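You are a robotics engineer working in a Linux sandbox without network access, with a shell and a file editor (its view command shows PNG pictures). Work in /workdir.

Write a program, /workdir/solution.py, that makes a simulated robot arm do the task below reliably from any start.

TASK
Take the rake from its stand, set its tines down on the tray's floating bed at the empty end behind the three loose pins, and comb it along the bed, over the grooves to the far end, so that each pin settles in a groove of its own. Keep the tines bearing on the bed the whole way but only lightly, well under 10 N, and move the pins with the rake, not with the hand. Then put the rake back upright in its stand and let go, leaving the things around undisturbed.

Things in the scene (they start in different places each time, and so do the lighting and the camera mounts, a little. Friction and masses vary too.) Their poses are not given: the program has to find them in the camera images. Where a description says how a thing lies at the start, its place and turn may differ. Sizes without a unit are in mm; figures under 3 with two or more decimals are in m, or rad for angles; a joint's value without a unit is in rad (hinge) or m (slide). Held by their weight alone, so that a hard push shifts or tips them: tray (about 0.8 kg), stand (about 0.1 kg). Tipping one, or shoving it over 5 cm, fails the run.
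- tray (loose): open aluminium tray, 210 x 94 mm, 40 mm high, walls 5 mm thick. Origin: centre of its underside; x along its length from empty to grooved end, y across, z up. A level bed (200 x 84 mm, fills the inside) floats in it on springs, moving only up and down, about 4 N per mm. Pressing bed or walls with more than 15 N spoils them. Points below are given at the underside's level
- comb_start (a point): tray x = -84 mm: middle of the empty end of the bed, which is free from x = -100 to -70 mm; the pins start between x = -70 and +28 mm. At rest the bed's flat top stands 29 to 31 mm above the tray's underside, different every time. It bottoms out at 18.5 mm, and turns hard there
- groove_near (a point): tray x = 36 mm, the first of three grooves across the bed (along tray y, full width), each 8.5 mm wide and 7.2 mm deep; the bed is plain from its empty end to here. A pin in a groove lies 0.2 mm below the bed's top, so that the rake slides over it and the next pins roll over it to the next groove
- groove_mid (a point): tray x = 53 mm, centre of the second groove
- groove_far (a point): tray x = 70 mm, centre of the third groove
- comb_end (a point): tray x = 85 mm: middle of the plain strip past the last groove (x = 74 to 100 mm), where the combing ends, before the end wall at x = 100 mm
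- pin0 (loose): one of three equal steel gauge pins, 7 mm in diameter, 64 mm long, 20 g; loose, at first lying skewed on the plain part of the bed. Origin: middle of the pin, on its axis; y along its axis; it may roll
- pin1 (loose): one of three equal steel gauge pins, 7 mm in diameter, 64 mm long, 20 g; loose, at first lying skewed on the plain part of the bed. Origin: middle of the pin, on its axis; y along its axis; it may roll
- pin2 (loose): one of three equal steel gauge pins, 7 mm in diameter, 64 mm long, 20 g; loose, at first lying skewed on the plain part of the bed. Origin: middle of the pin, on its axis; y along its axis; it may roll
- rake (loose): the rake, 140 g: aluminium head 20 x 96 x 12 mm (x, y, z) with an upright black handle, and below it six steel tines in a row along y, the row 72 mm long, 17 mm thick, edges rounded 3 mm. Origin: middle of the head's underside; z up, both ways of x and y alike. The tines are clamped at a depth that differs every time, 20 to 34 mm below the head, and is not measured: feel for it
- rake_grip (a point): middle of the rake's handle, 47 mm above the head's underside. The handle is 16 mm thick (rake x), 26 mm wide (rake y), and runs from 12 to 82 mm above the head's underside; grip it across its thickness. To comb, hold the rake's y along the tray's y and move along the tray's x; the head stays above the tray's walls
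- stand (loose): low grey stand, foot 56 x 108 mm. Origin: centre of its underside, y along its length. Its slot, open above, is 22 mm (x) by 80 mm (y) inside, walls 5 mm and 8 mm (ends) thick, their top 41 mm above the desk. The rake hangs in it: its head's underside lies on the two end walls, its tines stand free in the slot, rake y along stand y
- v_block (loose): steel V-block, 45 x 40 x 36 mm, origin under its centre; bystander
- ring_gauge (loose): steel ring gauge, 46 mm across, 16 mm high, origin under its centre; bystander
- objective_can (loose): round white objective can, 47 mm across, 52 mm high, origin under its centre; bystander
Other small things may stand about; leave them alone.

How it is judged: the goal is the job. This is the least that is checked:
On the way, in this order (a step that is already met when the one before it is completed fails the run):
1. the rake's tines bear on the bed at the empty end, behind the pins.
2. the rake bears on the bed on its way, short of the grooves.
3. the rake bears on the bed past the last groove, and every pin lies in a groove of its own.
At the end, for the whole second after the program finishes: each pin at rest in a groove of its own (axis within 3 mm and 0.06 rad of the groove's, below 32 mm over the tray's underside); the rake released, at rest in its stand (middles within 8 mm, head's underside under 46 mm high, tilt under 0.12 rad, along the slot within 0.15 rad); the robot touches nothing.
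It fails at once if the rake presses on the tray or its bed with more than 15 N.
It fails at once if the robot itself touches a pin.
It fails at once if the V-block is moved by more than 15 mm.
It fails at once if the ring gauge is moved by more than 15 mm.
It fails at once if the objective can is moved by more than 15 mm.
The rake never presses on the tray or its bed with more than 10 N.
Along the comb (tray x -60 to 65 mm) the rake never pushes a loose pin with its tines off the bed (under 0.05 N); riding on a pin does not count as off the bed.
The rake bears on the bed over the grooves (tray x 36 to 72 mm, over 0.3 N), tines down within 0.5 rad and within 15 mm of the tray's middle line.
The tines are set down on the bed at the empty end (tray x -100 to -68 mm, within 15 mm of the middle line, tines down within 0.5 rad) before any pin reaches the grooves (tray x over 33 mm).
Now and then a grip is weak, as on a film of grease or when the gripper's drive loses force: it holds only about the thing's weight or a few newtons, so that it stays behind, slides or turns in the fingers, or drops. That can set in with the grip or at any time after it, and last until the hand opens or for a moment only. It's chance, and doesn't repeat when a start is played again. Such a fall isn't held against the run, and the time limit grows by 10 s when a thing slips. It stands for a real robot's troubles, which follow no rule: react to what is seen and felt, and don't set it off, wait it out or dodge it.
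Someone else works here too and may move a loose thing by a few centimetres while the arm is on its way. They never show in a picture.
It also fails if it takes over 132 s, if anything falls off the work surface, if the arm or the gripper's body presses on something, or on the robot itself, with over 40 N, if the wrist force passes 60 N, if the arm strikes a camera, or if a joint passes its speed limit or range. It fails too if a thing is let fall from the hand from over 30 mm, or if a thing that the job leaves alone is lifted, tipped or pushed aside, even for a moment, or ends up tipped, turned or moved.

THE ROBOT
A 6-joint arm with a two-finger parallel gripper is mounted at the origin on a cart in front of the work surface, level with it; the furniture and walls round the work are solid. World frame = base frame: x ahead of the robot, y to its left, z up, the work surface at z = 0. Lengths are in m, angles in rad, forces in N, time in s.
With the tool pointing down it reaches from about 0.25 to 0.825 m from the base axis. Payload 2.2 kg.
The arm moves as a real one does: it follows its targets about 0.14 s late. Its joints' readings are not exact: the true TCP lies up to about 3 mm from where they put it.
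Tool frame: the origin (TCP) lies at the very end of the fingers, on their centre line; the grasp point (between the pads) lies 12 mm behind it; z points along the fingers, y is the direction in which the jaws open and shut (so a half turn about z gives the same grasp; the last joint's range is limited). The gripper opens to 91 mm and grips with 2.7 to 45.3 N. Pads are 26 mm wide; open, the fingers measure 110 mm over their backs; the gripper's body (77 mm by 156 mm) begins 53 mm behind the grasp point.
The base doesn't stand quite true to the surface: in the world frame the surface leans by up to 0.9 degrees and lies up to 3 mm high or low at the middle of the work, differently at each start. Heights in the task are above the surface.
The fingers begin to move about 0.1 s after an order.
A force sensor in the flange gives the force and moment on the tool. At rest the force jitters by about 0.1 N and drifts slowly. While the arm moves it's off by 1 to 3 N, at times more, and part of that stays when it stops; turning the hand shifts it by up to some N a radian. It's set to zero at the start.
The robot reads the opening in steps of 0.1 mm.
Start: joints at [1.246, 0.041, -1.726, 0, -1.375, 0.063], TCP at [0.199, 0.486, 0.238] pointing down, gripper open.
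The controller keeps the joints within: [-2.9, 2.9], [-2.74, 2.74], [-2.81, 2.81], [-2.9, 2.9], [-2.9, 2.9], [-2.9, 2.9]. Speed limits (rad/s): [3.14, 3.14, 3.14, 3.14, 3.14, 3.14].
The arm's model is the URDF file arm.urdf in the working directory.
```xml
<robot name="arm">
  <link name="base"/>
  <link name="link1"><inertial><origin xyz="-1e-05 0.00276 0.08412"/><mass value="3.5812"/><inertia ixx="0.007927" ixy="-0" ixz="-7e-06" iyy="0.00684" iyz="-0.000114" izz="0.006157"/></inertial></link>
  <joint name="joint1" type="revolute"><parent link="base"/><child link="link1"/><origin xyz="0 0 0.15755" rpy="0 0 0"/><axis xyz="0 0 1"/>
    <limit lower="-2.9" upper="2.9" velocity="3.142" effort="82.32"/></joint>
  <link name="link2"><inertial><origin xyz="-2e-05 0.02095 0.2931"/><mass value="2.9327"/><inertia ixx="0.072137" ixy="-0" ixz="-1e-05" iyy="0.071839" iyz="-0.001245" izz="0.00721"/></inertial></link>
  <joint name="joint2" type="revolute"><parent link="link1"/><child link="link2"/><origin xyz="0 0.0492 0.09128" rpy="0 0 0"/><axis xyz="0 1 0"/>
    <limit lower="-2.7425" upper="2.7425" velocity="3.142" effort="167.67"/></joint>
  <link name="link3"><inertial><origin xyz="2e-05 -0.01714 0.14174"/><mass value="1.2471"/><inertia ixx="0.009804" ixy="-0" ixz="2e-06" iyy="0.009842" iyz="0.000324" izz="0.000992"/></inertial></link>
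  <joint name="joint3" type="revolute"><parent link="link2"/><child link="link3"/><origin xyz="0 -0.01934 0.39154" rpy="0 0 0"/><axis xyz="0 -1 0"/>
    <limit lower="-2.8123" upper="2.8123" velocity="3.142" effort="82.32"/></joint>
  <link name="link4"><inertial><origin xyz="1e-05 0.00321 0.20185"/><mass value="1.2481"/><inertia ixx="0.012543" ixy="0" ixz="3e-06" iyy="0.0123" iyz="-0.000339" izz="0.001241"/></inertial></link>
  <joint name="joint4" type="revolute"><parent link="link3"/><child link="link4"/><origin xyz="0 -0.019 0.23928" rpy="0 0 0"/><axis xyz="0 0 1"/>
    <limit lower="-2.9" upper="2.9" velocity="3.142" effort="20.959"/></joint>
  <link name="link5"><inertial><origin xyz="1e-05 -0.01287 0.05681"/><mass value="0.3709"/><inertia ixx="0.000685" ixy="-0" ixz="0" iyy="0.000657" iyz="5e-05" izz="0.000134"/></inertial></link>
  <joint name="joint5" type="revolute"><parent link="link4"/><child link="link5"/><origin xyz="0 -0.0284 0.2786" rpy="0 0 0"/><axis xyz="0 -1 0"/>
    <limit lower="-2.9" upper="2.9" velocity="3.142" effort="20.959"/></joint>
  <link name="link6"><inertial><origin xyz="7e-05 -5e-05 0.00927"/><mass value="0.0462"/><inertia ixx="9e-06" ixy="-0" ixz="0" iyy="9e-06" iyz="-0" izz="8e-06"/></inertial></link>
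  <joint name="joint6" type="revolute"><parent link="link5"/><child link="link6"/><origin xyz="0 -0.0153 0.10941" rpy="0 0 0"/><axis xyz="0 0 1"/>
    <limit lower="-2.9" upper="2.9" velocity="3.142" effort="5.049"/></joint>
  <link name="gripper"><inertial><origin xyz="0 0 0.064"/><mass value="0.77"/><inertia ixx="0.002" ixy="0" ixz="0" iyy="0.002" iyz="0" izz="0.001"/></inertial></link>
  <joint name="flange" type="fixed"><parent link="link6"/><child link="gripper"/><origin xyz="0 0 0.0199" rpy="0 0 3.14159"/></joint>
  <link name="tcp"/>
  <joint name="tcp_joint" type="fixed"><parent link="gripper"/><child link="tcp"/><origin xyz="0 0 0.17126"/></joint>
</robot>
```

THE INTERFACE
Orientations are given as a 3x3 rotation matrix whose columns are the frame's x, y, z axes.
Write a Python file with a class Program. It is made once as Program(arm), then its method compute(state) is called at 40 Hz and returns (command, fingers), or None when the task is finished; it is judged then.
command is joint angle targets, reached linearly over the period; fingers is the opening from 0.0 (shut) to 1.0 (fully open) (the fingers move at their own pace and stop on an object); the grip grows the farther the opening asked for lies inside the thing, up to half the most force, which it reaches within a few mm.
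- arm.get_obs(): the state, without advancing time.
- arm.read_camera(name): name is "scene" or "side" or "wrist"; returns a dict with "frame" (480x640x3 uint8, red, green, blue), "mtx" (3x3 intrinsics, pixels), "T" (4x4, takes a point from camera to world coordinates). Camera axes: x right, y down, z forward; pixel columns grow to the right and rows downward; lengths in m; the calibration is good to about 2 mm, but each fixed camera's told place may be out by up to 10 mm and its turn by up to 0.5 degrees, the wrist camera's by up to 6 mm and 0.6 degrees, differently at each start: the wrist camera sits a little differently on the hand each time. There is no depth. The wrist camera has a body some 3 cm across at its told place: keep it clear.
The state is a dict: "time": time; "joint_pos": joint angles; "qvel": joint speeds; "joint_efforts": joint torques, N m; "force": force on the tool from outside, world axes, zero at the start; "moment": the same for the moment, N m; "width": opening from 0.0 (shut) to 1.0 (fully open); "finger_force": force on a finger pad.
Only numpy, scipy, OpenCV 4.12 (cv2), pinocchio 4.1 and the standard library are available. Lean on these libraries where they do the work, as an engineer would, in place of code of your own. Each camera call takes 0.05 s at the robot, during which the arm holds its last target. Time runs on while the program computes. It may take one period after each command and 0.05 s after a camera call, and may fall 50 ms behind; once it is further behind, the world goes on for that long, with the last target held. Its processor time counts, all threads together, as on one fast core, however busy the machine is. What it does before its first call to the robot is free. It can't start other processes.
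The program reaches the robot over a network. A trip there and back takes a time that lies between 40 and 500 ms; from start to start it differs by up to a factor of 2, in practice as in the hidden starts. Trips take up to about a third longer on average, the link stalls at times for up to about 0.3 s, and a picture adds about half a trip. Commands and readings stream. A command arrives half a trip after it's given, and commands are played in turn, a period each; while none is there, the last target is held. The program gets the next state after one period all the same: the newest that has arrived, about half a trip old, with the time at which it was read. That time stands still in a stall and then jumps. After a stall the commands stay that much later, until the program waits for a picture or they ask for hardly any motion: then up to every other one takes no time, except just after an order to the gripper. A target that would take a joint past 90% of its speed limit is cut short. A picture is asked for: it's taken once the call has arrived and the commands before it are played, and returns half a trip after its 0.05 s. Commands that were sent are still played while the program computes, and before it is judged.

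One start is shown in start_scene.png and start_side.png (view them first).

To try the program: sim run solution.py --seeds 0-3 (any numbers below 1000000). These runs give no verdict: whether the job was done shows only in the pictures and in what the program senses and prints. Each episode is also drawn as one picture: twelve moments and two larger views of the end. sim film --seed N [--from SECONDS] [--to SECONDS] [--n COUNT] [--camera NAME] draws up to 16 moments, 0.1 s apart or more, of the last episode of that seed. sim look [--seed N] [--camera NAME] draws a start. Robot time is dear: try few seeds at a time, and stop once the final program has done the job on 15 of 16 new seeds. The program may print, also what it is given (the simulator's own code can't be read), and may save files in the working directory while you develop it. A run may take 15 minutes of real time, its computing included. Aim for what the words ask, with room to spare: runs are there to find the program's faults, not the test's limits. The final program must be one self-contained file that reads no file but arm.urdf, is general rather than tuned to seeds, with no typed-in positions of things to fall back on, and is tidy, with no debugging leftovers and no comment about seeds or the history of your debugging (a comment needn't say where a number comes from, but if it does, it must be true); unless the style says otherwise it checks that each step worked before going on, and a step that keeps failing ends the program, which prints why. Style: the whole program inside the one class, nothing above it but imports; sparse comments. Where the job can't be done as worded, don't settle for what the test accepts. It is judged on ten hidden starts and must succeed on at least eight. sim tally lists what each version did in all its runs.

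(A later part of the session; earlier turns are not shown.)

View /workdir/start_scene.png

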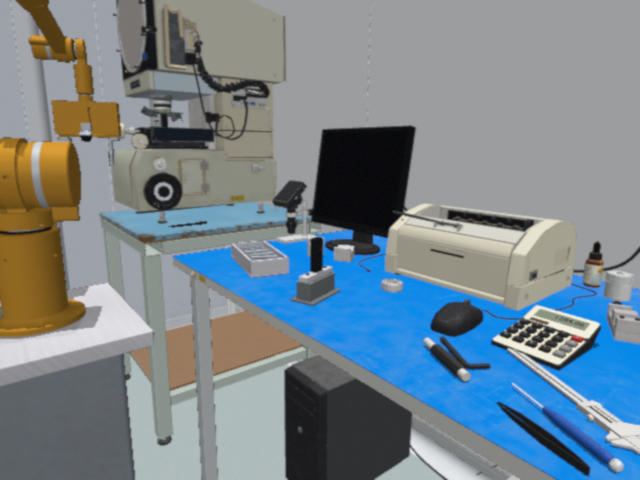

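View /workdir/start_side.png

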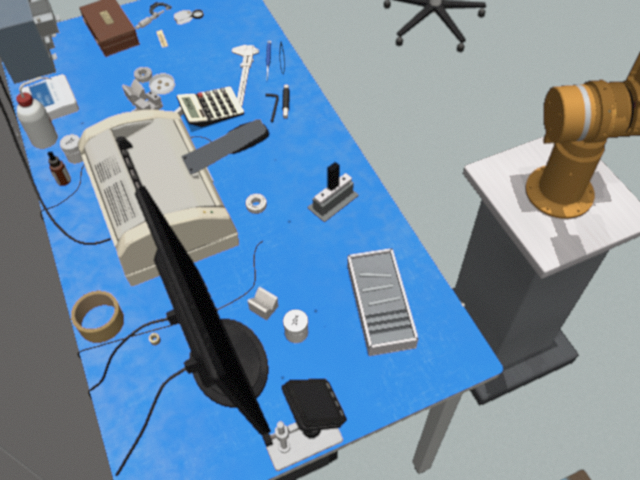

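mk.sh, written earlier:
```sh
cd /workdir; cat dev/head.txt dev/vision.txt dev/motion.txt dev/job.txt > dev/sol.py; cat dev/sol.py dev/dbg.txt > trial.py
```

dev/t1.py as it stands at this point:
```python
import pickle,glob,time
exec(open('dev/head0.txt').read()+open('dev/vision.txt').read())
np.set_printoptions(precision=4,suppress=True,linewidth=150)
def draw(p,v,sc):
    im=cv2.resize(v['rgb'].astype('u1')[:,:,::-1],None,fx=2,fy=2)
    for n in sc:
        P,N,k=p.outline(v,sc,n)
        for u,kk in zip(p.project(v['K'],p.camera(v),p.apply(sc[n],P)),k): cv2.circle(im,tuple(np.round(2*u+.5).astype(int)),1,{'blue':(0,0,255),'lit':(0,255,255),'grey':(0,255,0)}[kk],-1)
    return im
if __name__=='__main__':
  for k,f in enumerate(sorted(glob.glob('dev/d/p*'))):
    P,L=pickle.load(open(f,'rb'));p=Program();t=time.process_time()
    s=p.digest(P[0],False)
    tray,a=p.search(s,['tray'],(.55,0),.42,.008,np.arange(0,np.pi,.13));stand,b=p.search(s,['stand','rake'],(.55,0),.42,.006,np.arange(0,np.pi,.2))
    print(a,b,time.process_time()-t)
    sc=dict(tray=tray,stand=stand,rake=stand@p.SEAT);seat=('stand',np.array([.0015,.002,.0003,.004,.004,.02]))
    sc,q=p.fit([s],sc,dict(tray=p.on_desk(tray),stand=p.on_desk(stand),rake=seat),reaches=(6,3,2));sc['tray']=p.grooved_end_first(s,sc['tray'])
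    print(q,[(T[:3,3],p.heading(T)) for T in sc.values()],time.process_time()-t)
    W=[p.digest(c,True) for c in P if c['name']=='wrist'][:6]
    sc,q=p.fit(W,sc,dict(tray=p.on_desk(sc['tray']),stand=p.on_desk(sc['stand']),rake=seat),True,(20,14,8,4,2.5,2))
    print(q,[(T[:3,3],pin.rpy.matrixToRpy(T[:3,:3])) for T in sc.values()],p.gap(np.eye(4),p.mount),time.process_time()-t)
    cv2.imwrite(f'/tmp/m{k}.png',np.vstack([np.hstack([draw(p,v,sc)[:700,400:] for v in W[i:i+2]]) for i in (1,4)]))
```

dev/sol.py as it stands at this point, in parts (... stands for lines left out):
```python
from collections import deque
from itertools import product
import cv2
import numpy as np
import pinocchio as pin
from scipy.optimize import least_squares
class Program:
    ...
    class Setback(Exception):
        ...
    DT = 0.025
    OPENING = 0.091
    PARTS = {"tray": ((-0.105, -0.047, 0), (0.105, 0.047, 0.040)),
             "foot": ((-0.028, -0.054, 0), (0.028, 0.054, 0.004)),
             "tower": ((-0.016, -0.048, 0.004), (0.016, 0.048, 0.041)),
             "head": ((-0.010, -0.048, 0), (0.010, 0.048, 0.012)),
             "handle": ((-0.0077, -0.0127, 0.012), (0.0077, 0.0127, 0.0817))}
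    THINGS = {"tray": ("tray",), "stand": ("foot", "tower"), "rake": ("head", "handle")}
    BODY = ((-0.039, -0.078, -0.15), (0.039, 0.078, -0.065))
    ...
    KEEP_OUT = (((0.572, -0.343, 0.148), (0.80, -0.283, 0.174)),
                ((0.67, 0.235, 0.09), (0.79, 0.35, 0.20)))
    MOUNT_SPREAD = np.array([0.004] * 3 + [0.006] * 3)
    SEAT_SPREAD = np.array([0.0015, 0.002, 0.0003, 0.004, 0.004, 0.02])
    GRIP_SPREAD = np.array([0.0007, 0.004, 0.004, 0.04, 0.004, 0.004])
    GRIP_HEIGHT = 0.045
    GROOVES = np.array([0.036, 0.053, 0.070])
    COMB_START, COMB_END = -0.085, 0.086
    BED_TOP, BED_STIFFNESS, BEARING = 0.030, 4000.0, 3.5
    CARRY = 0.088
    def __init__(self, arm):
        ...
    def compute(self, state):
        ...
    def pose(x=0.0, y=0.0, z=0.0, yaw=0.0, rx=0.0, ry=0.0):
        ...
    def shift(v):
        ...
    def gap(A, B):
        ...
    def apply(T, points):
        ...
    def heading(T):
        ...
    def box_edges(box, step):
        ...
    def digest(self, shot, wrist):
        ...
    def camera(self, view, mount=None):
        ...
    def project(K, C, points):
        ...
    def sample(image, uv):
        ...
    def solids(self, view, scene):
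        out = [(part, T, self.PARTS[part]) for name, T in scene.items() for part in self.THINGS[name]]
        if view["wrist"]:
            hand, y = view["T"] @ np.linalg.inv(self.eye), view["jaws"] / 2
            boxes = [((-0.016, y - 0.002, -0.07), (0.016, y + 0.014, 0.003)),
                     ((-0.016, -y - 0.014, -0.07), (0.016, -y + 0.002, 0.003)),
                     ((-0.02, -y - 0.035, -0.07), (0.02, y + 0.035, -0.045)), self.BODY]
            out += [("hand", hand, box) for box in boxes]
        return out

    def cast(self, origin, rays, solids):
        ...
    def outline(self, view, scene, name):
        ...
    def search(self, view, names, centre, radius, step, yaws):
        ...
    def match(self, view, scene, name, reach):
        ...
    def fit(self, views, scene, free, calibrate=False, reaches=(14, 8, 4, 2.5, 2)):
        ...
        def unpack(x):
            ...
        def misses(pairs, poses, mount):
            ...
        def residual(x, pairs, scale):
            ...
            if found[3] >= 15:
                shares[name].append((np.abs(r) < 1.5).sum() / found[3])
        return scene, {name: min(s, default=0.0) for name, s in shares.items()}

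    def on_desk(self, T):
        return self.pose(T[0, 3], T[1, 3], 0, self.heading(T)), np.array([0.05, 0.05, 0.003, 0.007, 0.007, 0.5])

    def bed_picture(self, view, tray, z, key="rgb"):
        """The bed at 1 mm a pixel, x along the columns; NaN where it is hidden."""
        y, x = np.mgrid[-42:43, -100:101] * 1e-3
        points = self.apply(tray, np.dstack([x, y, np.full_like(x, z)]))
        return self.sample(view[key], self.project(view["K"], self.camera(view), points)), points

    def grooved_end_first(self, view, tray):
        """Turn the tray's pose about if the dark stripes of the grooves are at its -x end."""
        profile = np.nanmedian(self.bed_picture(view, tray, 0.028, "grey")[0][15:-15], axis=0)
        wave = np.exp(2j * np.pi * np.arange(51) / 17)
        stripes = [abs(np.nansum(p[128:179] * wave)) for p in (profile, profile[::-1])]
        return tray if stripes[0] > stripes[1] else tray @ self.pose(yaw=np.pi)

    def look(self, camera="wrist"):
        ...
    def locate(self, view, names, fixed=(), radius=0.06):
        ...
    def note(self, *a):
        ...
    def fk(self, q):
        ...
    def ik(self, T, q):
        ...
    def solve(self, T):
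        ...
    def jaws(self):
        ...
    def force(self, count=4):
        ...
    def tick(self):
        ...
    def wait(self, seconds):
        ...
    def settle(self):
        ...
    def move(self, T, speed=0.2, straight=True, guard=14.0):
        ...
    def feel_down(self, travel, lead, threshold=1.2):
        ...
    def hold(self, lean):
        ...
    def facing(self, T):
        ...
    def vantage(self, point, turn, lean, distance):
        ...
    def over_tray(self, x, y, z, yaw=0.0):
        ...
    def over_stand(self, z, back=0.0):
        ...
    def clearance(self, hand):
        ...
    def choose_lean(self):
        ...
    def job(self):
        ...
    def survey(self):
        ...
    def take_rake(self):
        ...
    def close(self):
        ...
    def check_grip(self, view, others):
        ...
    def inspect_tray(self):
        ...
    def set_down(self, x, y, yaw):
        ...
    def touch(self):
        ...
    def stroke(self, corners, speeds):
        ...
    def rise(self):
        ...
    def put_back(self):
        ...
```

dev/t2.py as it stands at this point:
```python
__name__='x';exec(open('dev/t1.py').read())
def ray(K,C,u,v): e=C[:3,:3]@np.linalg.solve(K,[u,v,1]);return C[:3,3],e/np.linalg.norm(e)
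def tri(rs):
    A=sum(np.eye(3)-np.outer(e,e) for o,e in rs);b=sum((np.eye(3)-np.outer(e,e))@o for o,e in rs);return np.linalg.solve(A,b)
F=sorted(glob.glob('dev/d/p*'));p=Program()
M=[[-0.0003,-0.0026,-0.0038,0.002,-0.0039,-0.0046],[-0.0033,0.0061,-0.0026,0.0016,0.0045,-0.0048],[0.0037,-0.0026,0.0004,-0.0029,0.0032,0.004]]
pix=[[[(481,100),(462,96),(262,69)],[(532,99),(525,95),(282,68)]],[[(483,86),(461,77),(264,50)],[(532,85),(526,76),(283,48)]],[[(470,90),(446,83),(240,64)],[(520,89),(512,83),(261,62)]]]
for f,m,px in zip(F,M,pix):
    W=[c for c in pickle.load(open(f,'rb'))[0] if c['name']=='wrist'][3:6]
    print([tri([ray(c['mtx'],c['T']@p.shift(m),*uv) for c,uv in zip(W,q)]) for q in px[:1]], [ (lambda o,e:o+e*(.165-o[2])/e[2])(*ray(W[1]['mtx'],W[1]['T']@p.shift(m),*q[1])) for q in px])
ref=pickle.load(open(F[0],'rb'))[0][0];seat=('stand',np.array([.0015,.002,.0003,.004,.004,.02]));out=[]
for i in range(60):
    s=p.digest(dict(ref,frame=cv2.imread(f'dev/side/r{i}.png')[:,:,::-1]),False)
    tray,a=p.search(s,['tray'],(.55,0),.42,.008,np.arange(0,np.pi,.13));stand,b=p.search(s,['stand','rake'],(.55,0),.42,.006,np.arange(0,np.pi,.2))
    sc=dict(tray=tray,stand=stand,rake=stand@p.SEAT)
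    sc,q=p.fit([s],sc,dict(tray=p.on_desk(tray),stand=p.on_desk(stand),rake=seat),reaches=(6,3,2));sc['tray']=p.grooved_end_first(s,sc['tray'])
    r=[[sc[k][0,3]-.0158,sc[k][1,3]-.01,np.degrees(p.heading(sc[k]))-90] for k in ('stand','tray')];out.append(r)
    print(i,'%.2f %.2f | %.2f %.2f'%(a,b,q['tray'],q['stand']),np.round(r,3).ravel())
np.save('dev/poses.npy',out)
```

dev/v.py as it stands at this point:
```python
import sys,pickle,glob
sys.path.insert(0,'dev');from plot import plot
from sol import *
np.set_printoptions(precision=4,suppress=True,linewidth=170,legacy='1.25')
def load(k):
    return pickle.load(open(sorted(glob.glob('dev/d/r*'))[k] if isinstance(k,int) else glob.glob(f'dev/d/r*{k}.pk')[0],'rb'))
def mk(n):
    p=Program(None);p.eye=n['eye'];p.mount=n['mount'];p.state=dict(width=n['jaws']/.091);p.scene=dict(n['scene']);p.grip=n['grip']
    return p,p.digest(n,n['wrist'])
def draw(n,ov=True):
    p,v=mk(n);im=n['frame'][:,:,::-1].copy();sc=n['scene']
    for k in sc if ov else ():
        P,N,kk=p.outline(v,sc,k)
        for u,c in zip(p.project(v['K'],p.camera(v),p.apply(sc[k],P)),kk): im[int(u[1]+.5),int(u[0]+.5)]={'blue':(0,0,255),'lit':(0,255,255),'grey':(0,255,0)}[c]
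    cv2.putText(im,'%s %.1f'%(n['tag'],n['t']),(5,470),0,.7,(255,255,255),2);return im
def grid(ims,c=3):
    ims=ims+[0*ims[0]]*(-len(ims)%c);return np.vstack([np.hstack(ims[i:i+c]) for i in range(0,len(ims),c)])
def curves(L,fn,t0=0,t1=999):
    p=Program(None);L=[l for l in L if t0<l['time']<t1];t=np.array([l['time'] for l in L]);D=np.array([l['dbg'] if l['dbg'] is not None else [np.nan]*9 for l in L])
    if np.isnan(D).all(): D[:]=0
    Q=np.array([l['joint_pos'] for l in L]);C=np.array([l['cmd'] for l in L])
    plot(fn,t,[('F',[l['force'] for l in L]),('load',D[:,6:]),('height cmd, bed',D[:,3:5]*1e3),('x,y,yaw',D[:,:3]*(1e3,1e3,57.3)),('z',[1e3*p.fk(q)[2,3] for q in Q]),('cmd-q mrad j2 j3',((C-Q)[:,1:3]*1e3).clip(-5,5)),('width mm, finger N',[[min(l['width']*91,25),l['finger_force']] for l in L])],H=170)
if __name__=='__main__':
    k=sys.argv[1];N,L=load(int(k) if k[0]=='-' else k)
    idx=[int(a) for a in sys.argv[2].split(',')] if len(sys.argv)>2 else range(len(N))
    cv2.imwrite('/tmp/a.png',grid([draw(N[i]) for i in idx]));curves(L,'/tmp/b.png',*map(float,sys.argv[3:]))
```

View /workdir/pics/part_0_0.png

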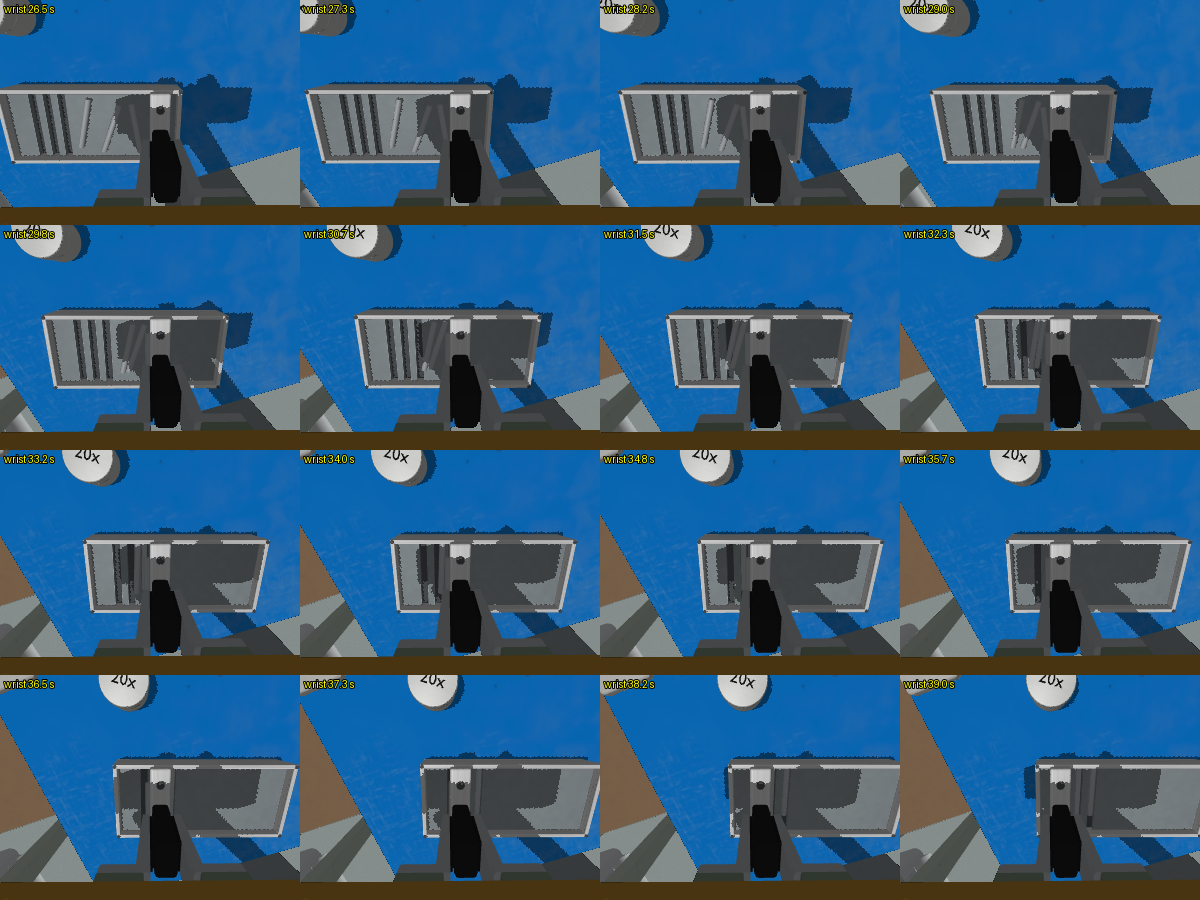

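```bash
cd /workdir; python - <<'E'
s=open('dev/vision.txt').read()
a=s.index("    def bed_picture");b=s.index("    def grooved_end_first")
s=s[:a]+'''    def bed_picture(self, view, scene, z):
        """Log brightness of the bed at 1 mm a pixel, x along the columns; NaN where it is hidden."""
        y, x = np.mgrid[-42:43, -100:101] * 1e-3
        points, C = self.apply(scene["tray"], np.dstack([x, y, np.full_like(x, z)])), self.camera(view)
        picture = self.sample(view["grey"], self.project(view["K"], C, points))
        hit, _ = self.cast(C[:3, 3], points.reshape(-1, 3) - C[:3, 3], self.solids(view, scene))
        return np.where(hit.reshape(x.shape) == "tray", picture, np.nan).astype(np.float32)

    def read_pins(self, view, scene):
        """Which grooves hold a pin, and the loose pins as (x, y, angle from the tray's x)."""
        picture = self.bed_picture(view, scene, self.BED_TOP - 0.001)[17:-17]
        filled = []
        for column in np.rint(self.GROOVES * 1e3).astype(int) + 100:
            lands = (picture[:, column - 9:column - 7].mean(1) + picture[:, column + 8:column + 10].mean(1)) / 2
            contrast = picture[:, column - 2:column + 3].max(1) - lands
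            filled.append(np.median(np.nan_to_num(contrast, nan=-1)))
        self.contrast = filled
        filled = np.array(filled) > -0.12
        picture = self.bed_picture(view, scene, self.BED_TOP + 0.0035)
        picture = cv2.GaussianBlur(picture, (3, 3), 0.8)
        y, x = np.mgrid[-42:43, -100:101].astype(np.float32)
        ky, kx = np.mgrid[-33:34, -33:34]
        angles, ridges, bars = np.radians(np.arange(-90, 90, 3)), [], []
        for angle in angles:
            c, s = np.cos(angle), np.sin(angle)
            flanks = [self.sample(picture, np.dstack([x + 100 - d * s, y + 42 + d * c])) for d in (-5.5, 5.5)]
            ridge = np.nan_to_num(np.clip(picture - np.fmax(*flanks), -0.02, 0.18) - 0.04)
            ridges.append(ridge * (1 if abs(s) < 0.93 else (x < 31) | (x > 76)))
            bar = np.clip(1.5 - np.abs(ky * c - kx * s), 0, 1) * (np.abs(kx * c + ky * s) < 32)
            bars.append(bar / bar.sum())
        scores = np.array([cv2.filter2D(r, -1, bar, borderType=cv2.BORDER_CONSTANT) for r, bar in zip(ridges, bars)])
        c, s = np.cos(angles)[:, None, None], np.sin(angles)[:, None, None]
        scores[(np.abs(y) + 32 * np.abs(s) + 3.5 * c > 44) | (np.abs(x) + 32 * c + 3.5 * np.abs(s) > 102)] = -1
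        pins = []; self.scores = []
        while len(pins) + filled.sum() < 3 and scores.max() > 0.02:
            k, row, column = np.unravel_index(scores.argmax(), scores.shape); self.scores.append(scores.max())
            pins.append((x[row, column] * 1e-3, y[row, column] * 1e-3, angles[k]))
            dx, dy = x - x[row, column], y - y[row, column]
            across, along = dy * c[k] - dx * s[k], dx * c[k] + dy * s[k]
            scores[:, (np.abs(across) < 5.5) & (np.abs(along) < 45)] = -1
        return filled, pins

'''+s[b:].replace('self.bed_picture(view, tray, 0.028, "grey")[0][15:-15]','self.bed_picture(view, dict(tray=tray), 0.028)[15:-15]')
s=s.replace('''((-0.02, -y - 0.035, -0.07), (0.02, y + 0.035, -0.045)), self.BODY]''','''((-0.016, y, -0.07), (0.016, y + 0.035, -0.05)),
                     ((-0.016, -y - 0.035, -0.07), (0.016, -y, -0.05)), self.BODY]''')
s=s.replace('(-0.016, y - 0.002, -0.07), (0.016, y + 0.014, 0.003)','(-0.014, y - 0.001, -0.07), (0.014, y + 0.011, 0.002)').replace('(-0.016, -y - 0.014, -0.07), (0.016, -y + 0.002, 0.003)','(-0.014, -y - 0.011, -0.07), (0.014, -y + 0.001, 0.002)')
s=s.replace('hand, y = view["T"] @ np.linalg.inv(self.eye), view["jaws"] / 2','hand, y = view["T"] @ np.linalg.inv(self.eye), view["jaws"] / 2')
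open('dev/vision.txt','w').write(s)
E
sh dev/mk.sh; cat > dev/t3.py <<'E'
from v import *
import time
def pinpic(p,v,sc):
    f,P=p.read_pins(v,sc);g=np.nan_to_num(np.exp(p.bed_picture(v,sc,.0335))-10).clip(0,255).astype('u1');im=cv2.cvtColor(cv2.resize(g,None,fx=2,fy=2),cv2.COLOR_GRAY2BGR)
    for x,y,a in P:
        e=np.array([np.cos(a),np.sin(a)])*64;c=np.array([x*2e3+201,y*2e3+85]);cv2.line(im,tuple((c-e).astype(int)),tuple((c+e).astype(int)),(0,0,255))
    cv2.putText(im,str(f.astype(int)),(2,14),0,.5,(0,255,255));return im,f,P
if __name__=='__main__':
  ims=[];N,L=load(0)
  for i in (0,1,8,10):
    p,v=mk(N[i]);t=time.time();im,f,P=pinpic(p,v,N[i]['scene']);print(np.array(p.contrast),np.array(p.scores),np.array(P).reshape(-1,3)*(1e3,1e3,57.3),time.time()-t);ims.append(im)
  F=sorted(glob.glob('dev/d/p*'));M=[[-0.0003,-0.0026,-0.0038,0.002,-0.0039,-0.0046],[-0.0033,0.0061,-0.0026,0.0016,0.0045,-0.0048],[0.0037,-0.0026,0.0004,-0.0029,0.0032,0.004]]
  for f,m,T in zip(F,M,[(.5254,-.0157,0,1.2876),(.5359,.0324,0,1.4262),(.4224,-.0926,0,1.4816)]):
    for c in [c for c in pickle.load(open(f,'rb'))[0] if c['name']=='wrist'][:4]:
        p.mount=p.shift(m);p.state=dict(width=1);v=p.digest(c,True);T0=p.pose(*T);sc,_=p.fit([v],dict(tray=T0),dict(tray=p.on_desk(T0)));im,f,P=pinpic(p,v,sc);ims.append(im);print(np.array(p.contrast),np.array(p.scores),(np.array(P).reshape(-1,3)*(1e3,1e3,57.3)).round().tolist())
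  ref=pickle.load(open(F[0],'rb'))[0][0];O=np.load('dev/poses.npy')
  for i in (2,3,12,14,16,32,33,35,42,48,54,44):
    v=p.digest(dict(ref,frame=cv2.imread(f'dev/side/r{i}.png')[:,:,::-1]),False);x,y,a=O[i,1];T0=p.pose(x+.0158,y+.01,0,np.radians(a+90));sc,_=p.fit([v],dict(tray=T0),dict(tray=p.on_desk(T0)),reaches=(4,2));im,f,P=pinpic(p,v,sc);ims.append(im);print(i,(np.array(P).reshape(-1,3)*(1e3,1e3,57.3)).round().tolist())
  cv2.imwrite('/tmp/a.png',grid(ims,4))
E
OMP_NUM_THREADS=1 python dev/t3.py
```

View /tmp/a.png

```text
[-0.5758 -0.5564 -0.5523] [0.1163 0.1129 0.0876] [[-52.       4.     -81.006 ]
 [ 10.      -5.      75.0055]
 [-22.       3.      69.0051]] 0.16588497161865234
[-0.6054 -0.5908 -0.5865] [0.1293 0.1219 0.1105] [[-52.       1.     -81.006 ]
 [-22.       1.      69.0051]
 [ 11.      -5.      78.0057]] 0.12596750259399414
[-0.5878 -0.5796 -0.585 ] [0.1247 0.1042 0.0486] [[-20.       5.      69.0051]
 [ 12.      -2.      75.0055]
 [-53.      11.     -84.0062]] 0.13513922691345215
[0.1703 0.1837 0.2016] [] [] 0.13750696182250977
[-0.5521 -0.5628 -0.5612] [0.1346 0.1322 0.1252] [[-22.0, 0.0, 75.0], [-53.0, 0.0, 72.0], [44.0, 12.0, 18.0]]
[-0.5606 -0.5851 -0.5826] [0.1377 0.1135 0.1119] [[43.0, 12.0, 18.0], [-23.0, 2.0, 75.0], [-54.0, 2.0, 72.0]]
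[-0.513  -0.5338 -0.5483] [0.1201 0.0495 0.0323] [[45.0, 13.0, 18.0], [29.0, -4.0, -90.0], [2.0, -1.0, 18.0]]
[-0.8697 -0.9917 -1.0589] [0.0965 0.0783 0.0775] [[46.0, 13.0, 18.0], [-51.0, 2.0, 72.0], [-20.0, 2.0, 75.0]]
[-0.5559 -0.5597 -0.5435] [0.1323 0.1244 0.1164] [[-54.0, -1.0, 72.0], [-23.0, 4.0, 78.0], [9.0, 3.0, -75.0]]
[-0.8629 -0.5629 -0.5521] [0.1258 0.1246 0.1245] [[-55.0, -1.0, 72.0], [-24.0, 3.0, 78.0], [9.0, 4.0, -78.0]]
[-0.5613 -0.5631 -0.4562] [0.1028 0.033  0.0283] [[9.0, 3.0, -78.0], [62.0, -11.0, 51.0], [64.0, 22.0, -36.0]]
[-0.6365 -0.6415 -0.6303] [0.1344 0.1342 0.1191] [[11.0, 5.0, -78.0], [-52.0, 0.0, 72.0], [-21.0, 5.0, 78.0]]
[-0.7614 -0.7569 -0.7514] [0.1269 0.1187 0.1095] [[-55.0, -3.0, -78.0], [-23.0, -3.0, -75.0], [9.0, 3.0, -87.0]]
[-1. -1. -1.] [0.1265 0.0988 0.0581] [[6.0, -31.0, 3.0], [51.0, -29.0, 0.0], [51.0, -40.0, 0.0]]
[-1. -1. -1.] [] []
[-0.7332 -0.7514 -0.7634] [0.1327 0.1293 0.1264] [[-52.0, -3.0, -78.0], [-21.0, -2.0, -75.0], [11.0, 3.0, -90.0]]
2 [[98.0, -8.0, -90.0], [-21.0, 2.0, 75.0], [-51.0, 4.0, 72.0]]
3 [[48.0, -40.0, 0.0], [3.0, -40.0, 0.0], [-42.0, -40.0, 0.0]]
12 [[98.0, 0.0, -90.0], [43.0, 7.0, 3.0], [-54.0, -3.0, 75.0]]
14 [[62.0, -40.0, 0.0], [11.0, -40.0, 0.0], [98.0, 10.0, -90.0]]
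16 [[45.0, -14.0, -24.0], [98.0, -6.0, -90.0], [-53.0, -4.0, -75.0]]
32 [[48.0, -14.0, 3.0], [62.0, -40.0, 0.0], [98.0, -7.0, -90.0]]
33 [[98.0, -8.0, -90.0], [45.0, -5.0, -9.0], [63.0, -40.0, 0.0]]
35 [[62.0, -40.0, 0.0], [17.0, -40.0, 0.0], [-30.0, -40.0, 0.0]]
42 [[98.0, -6.0, -90.0], [58.0, -40.0, 0.0], [13.0, -40.0, 0.0]]
48 [[46.0, -4.0, 6.0], [45.0, -40.0, 0.0], [-53.0, 4.0, -90.0]]
54 [[45.0, 16.0, 15.0], [-21.0, 4.0, -84.0], [-63.0, 1.0, -60.0]]
44 [[98.0, 10.0, -90.0], [-71.0, -2.0, -57.0], [47.0, -40.0, 0.0]]
```

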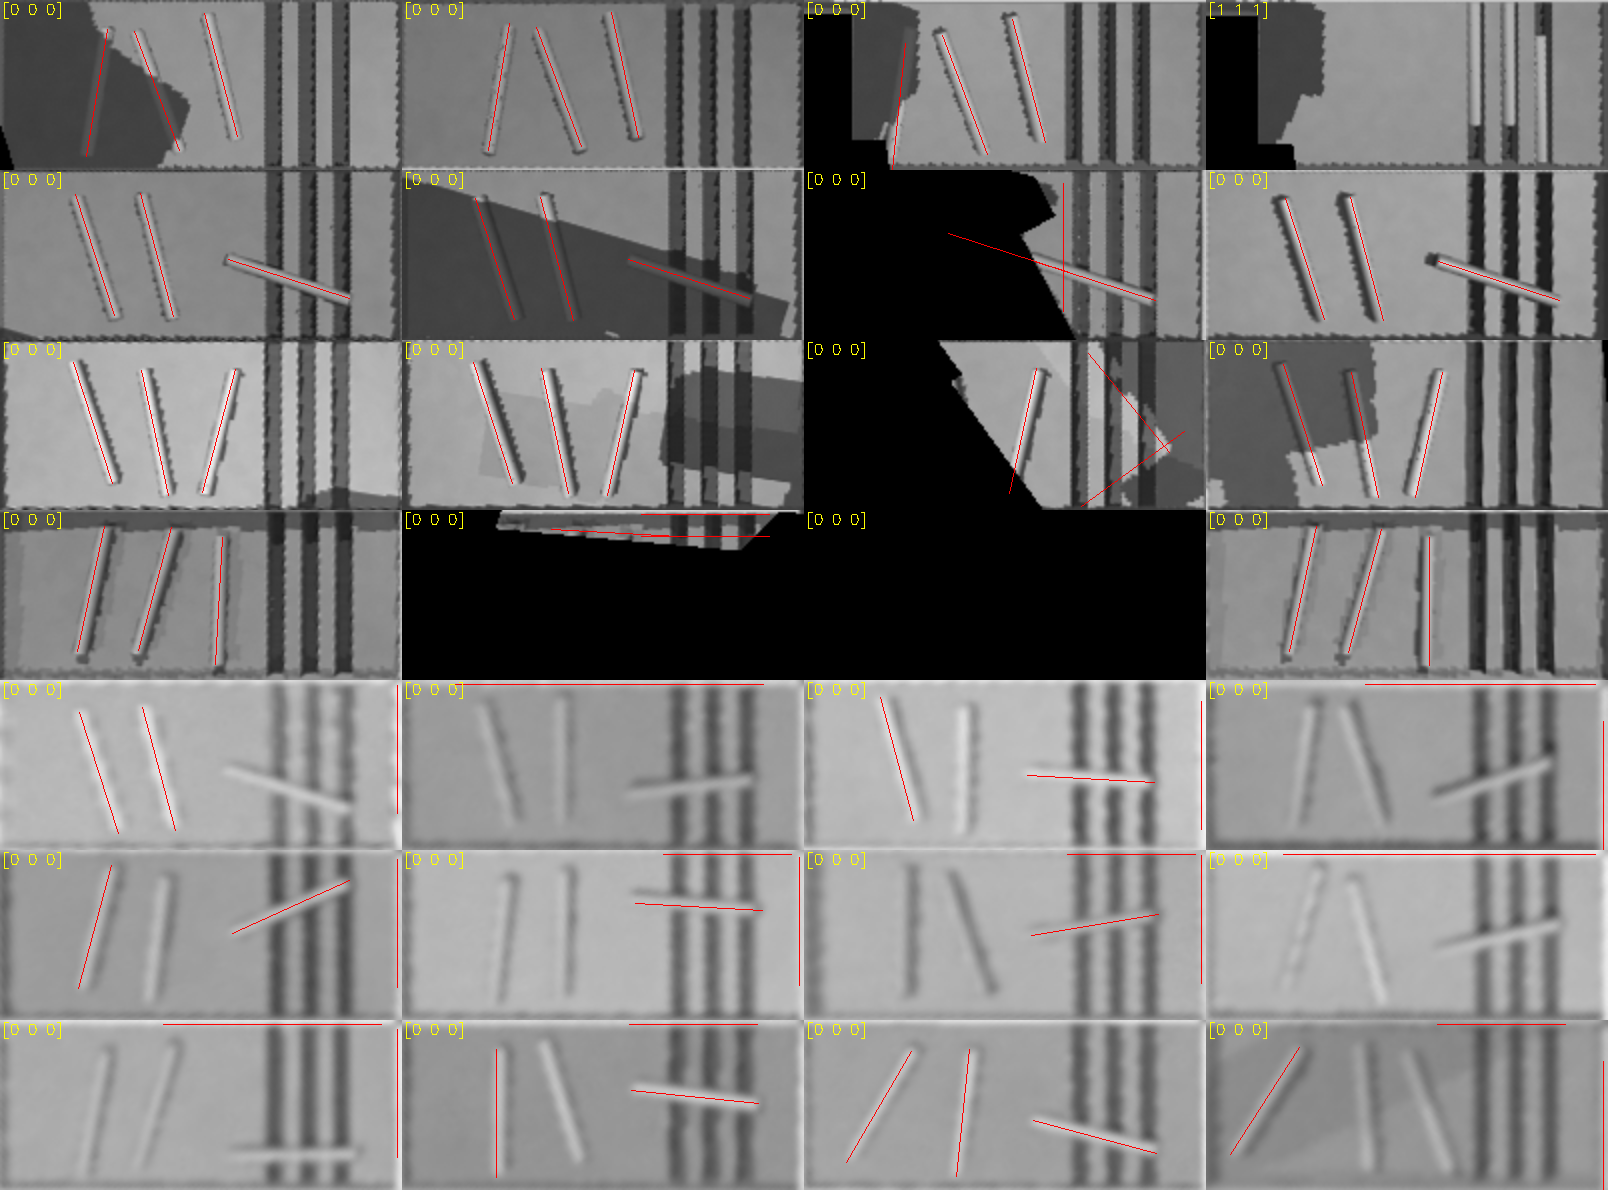

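```bash
cd /workdir; cat > dev/t4.py <<'E'
from v import *
N,L=load(0);p,v=mk(N[0]);ref=pickle.load(open(sorted(glob.glob('dev/d/p*'))[0],'rb'))[0][0];O=np.load('dev/poses.npy');ims=[]
for i in range(60):
    v=p.digest(dict(ref,frame=cv2.imread(f'dev/side/r{i}.png')[:,:,::-1]),False);x,y,a=O[i,1];T0=p.pose(x+.0158,y+.01,0,np.radians(a+90));sc,_=p.fit([v],dict(tray=T0),dict(tray=p.on_desk(T0)),reaches=(4,2))
    g=p.bed_picture(v,sc,.0335);g=np.nan_to_num((g-np.nanmedian(g))*300+128).clip(0,255).astype('u1');im=cv2.cvtColor(cv2.resize(g,None,fx=1.5,fy=1.5),cv2.COLOR_GRAY2BGR)
    cv2.line(im,(45,0),(45,130),(0,0,255));cv2.putText(im,str(i),(2,14),0,.5,(0,255,255));ims.append(im)
cv2.imwrite('/tmp/a.png',grid(ims,6))
E
OMP_NUM_THREADS=1 python dev/t4.py
```

View /tmp/a.png

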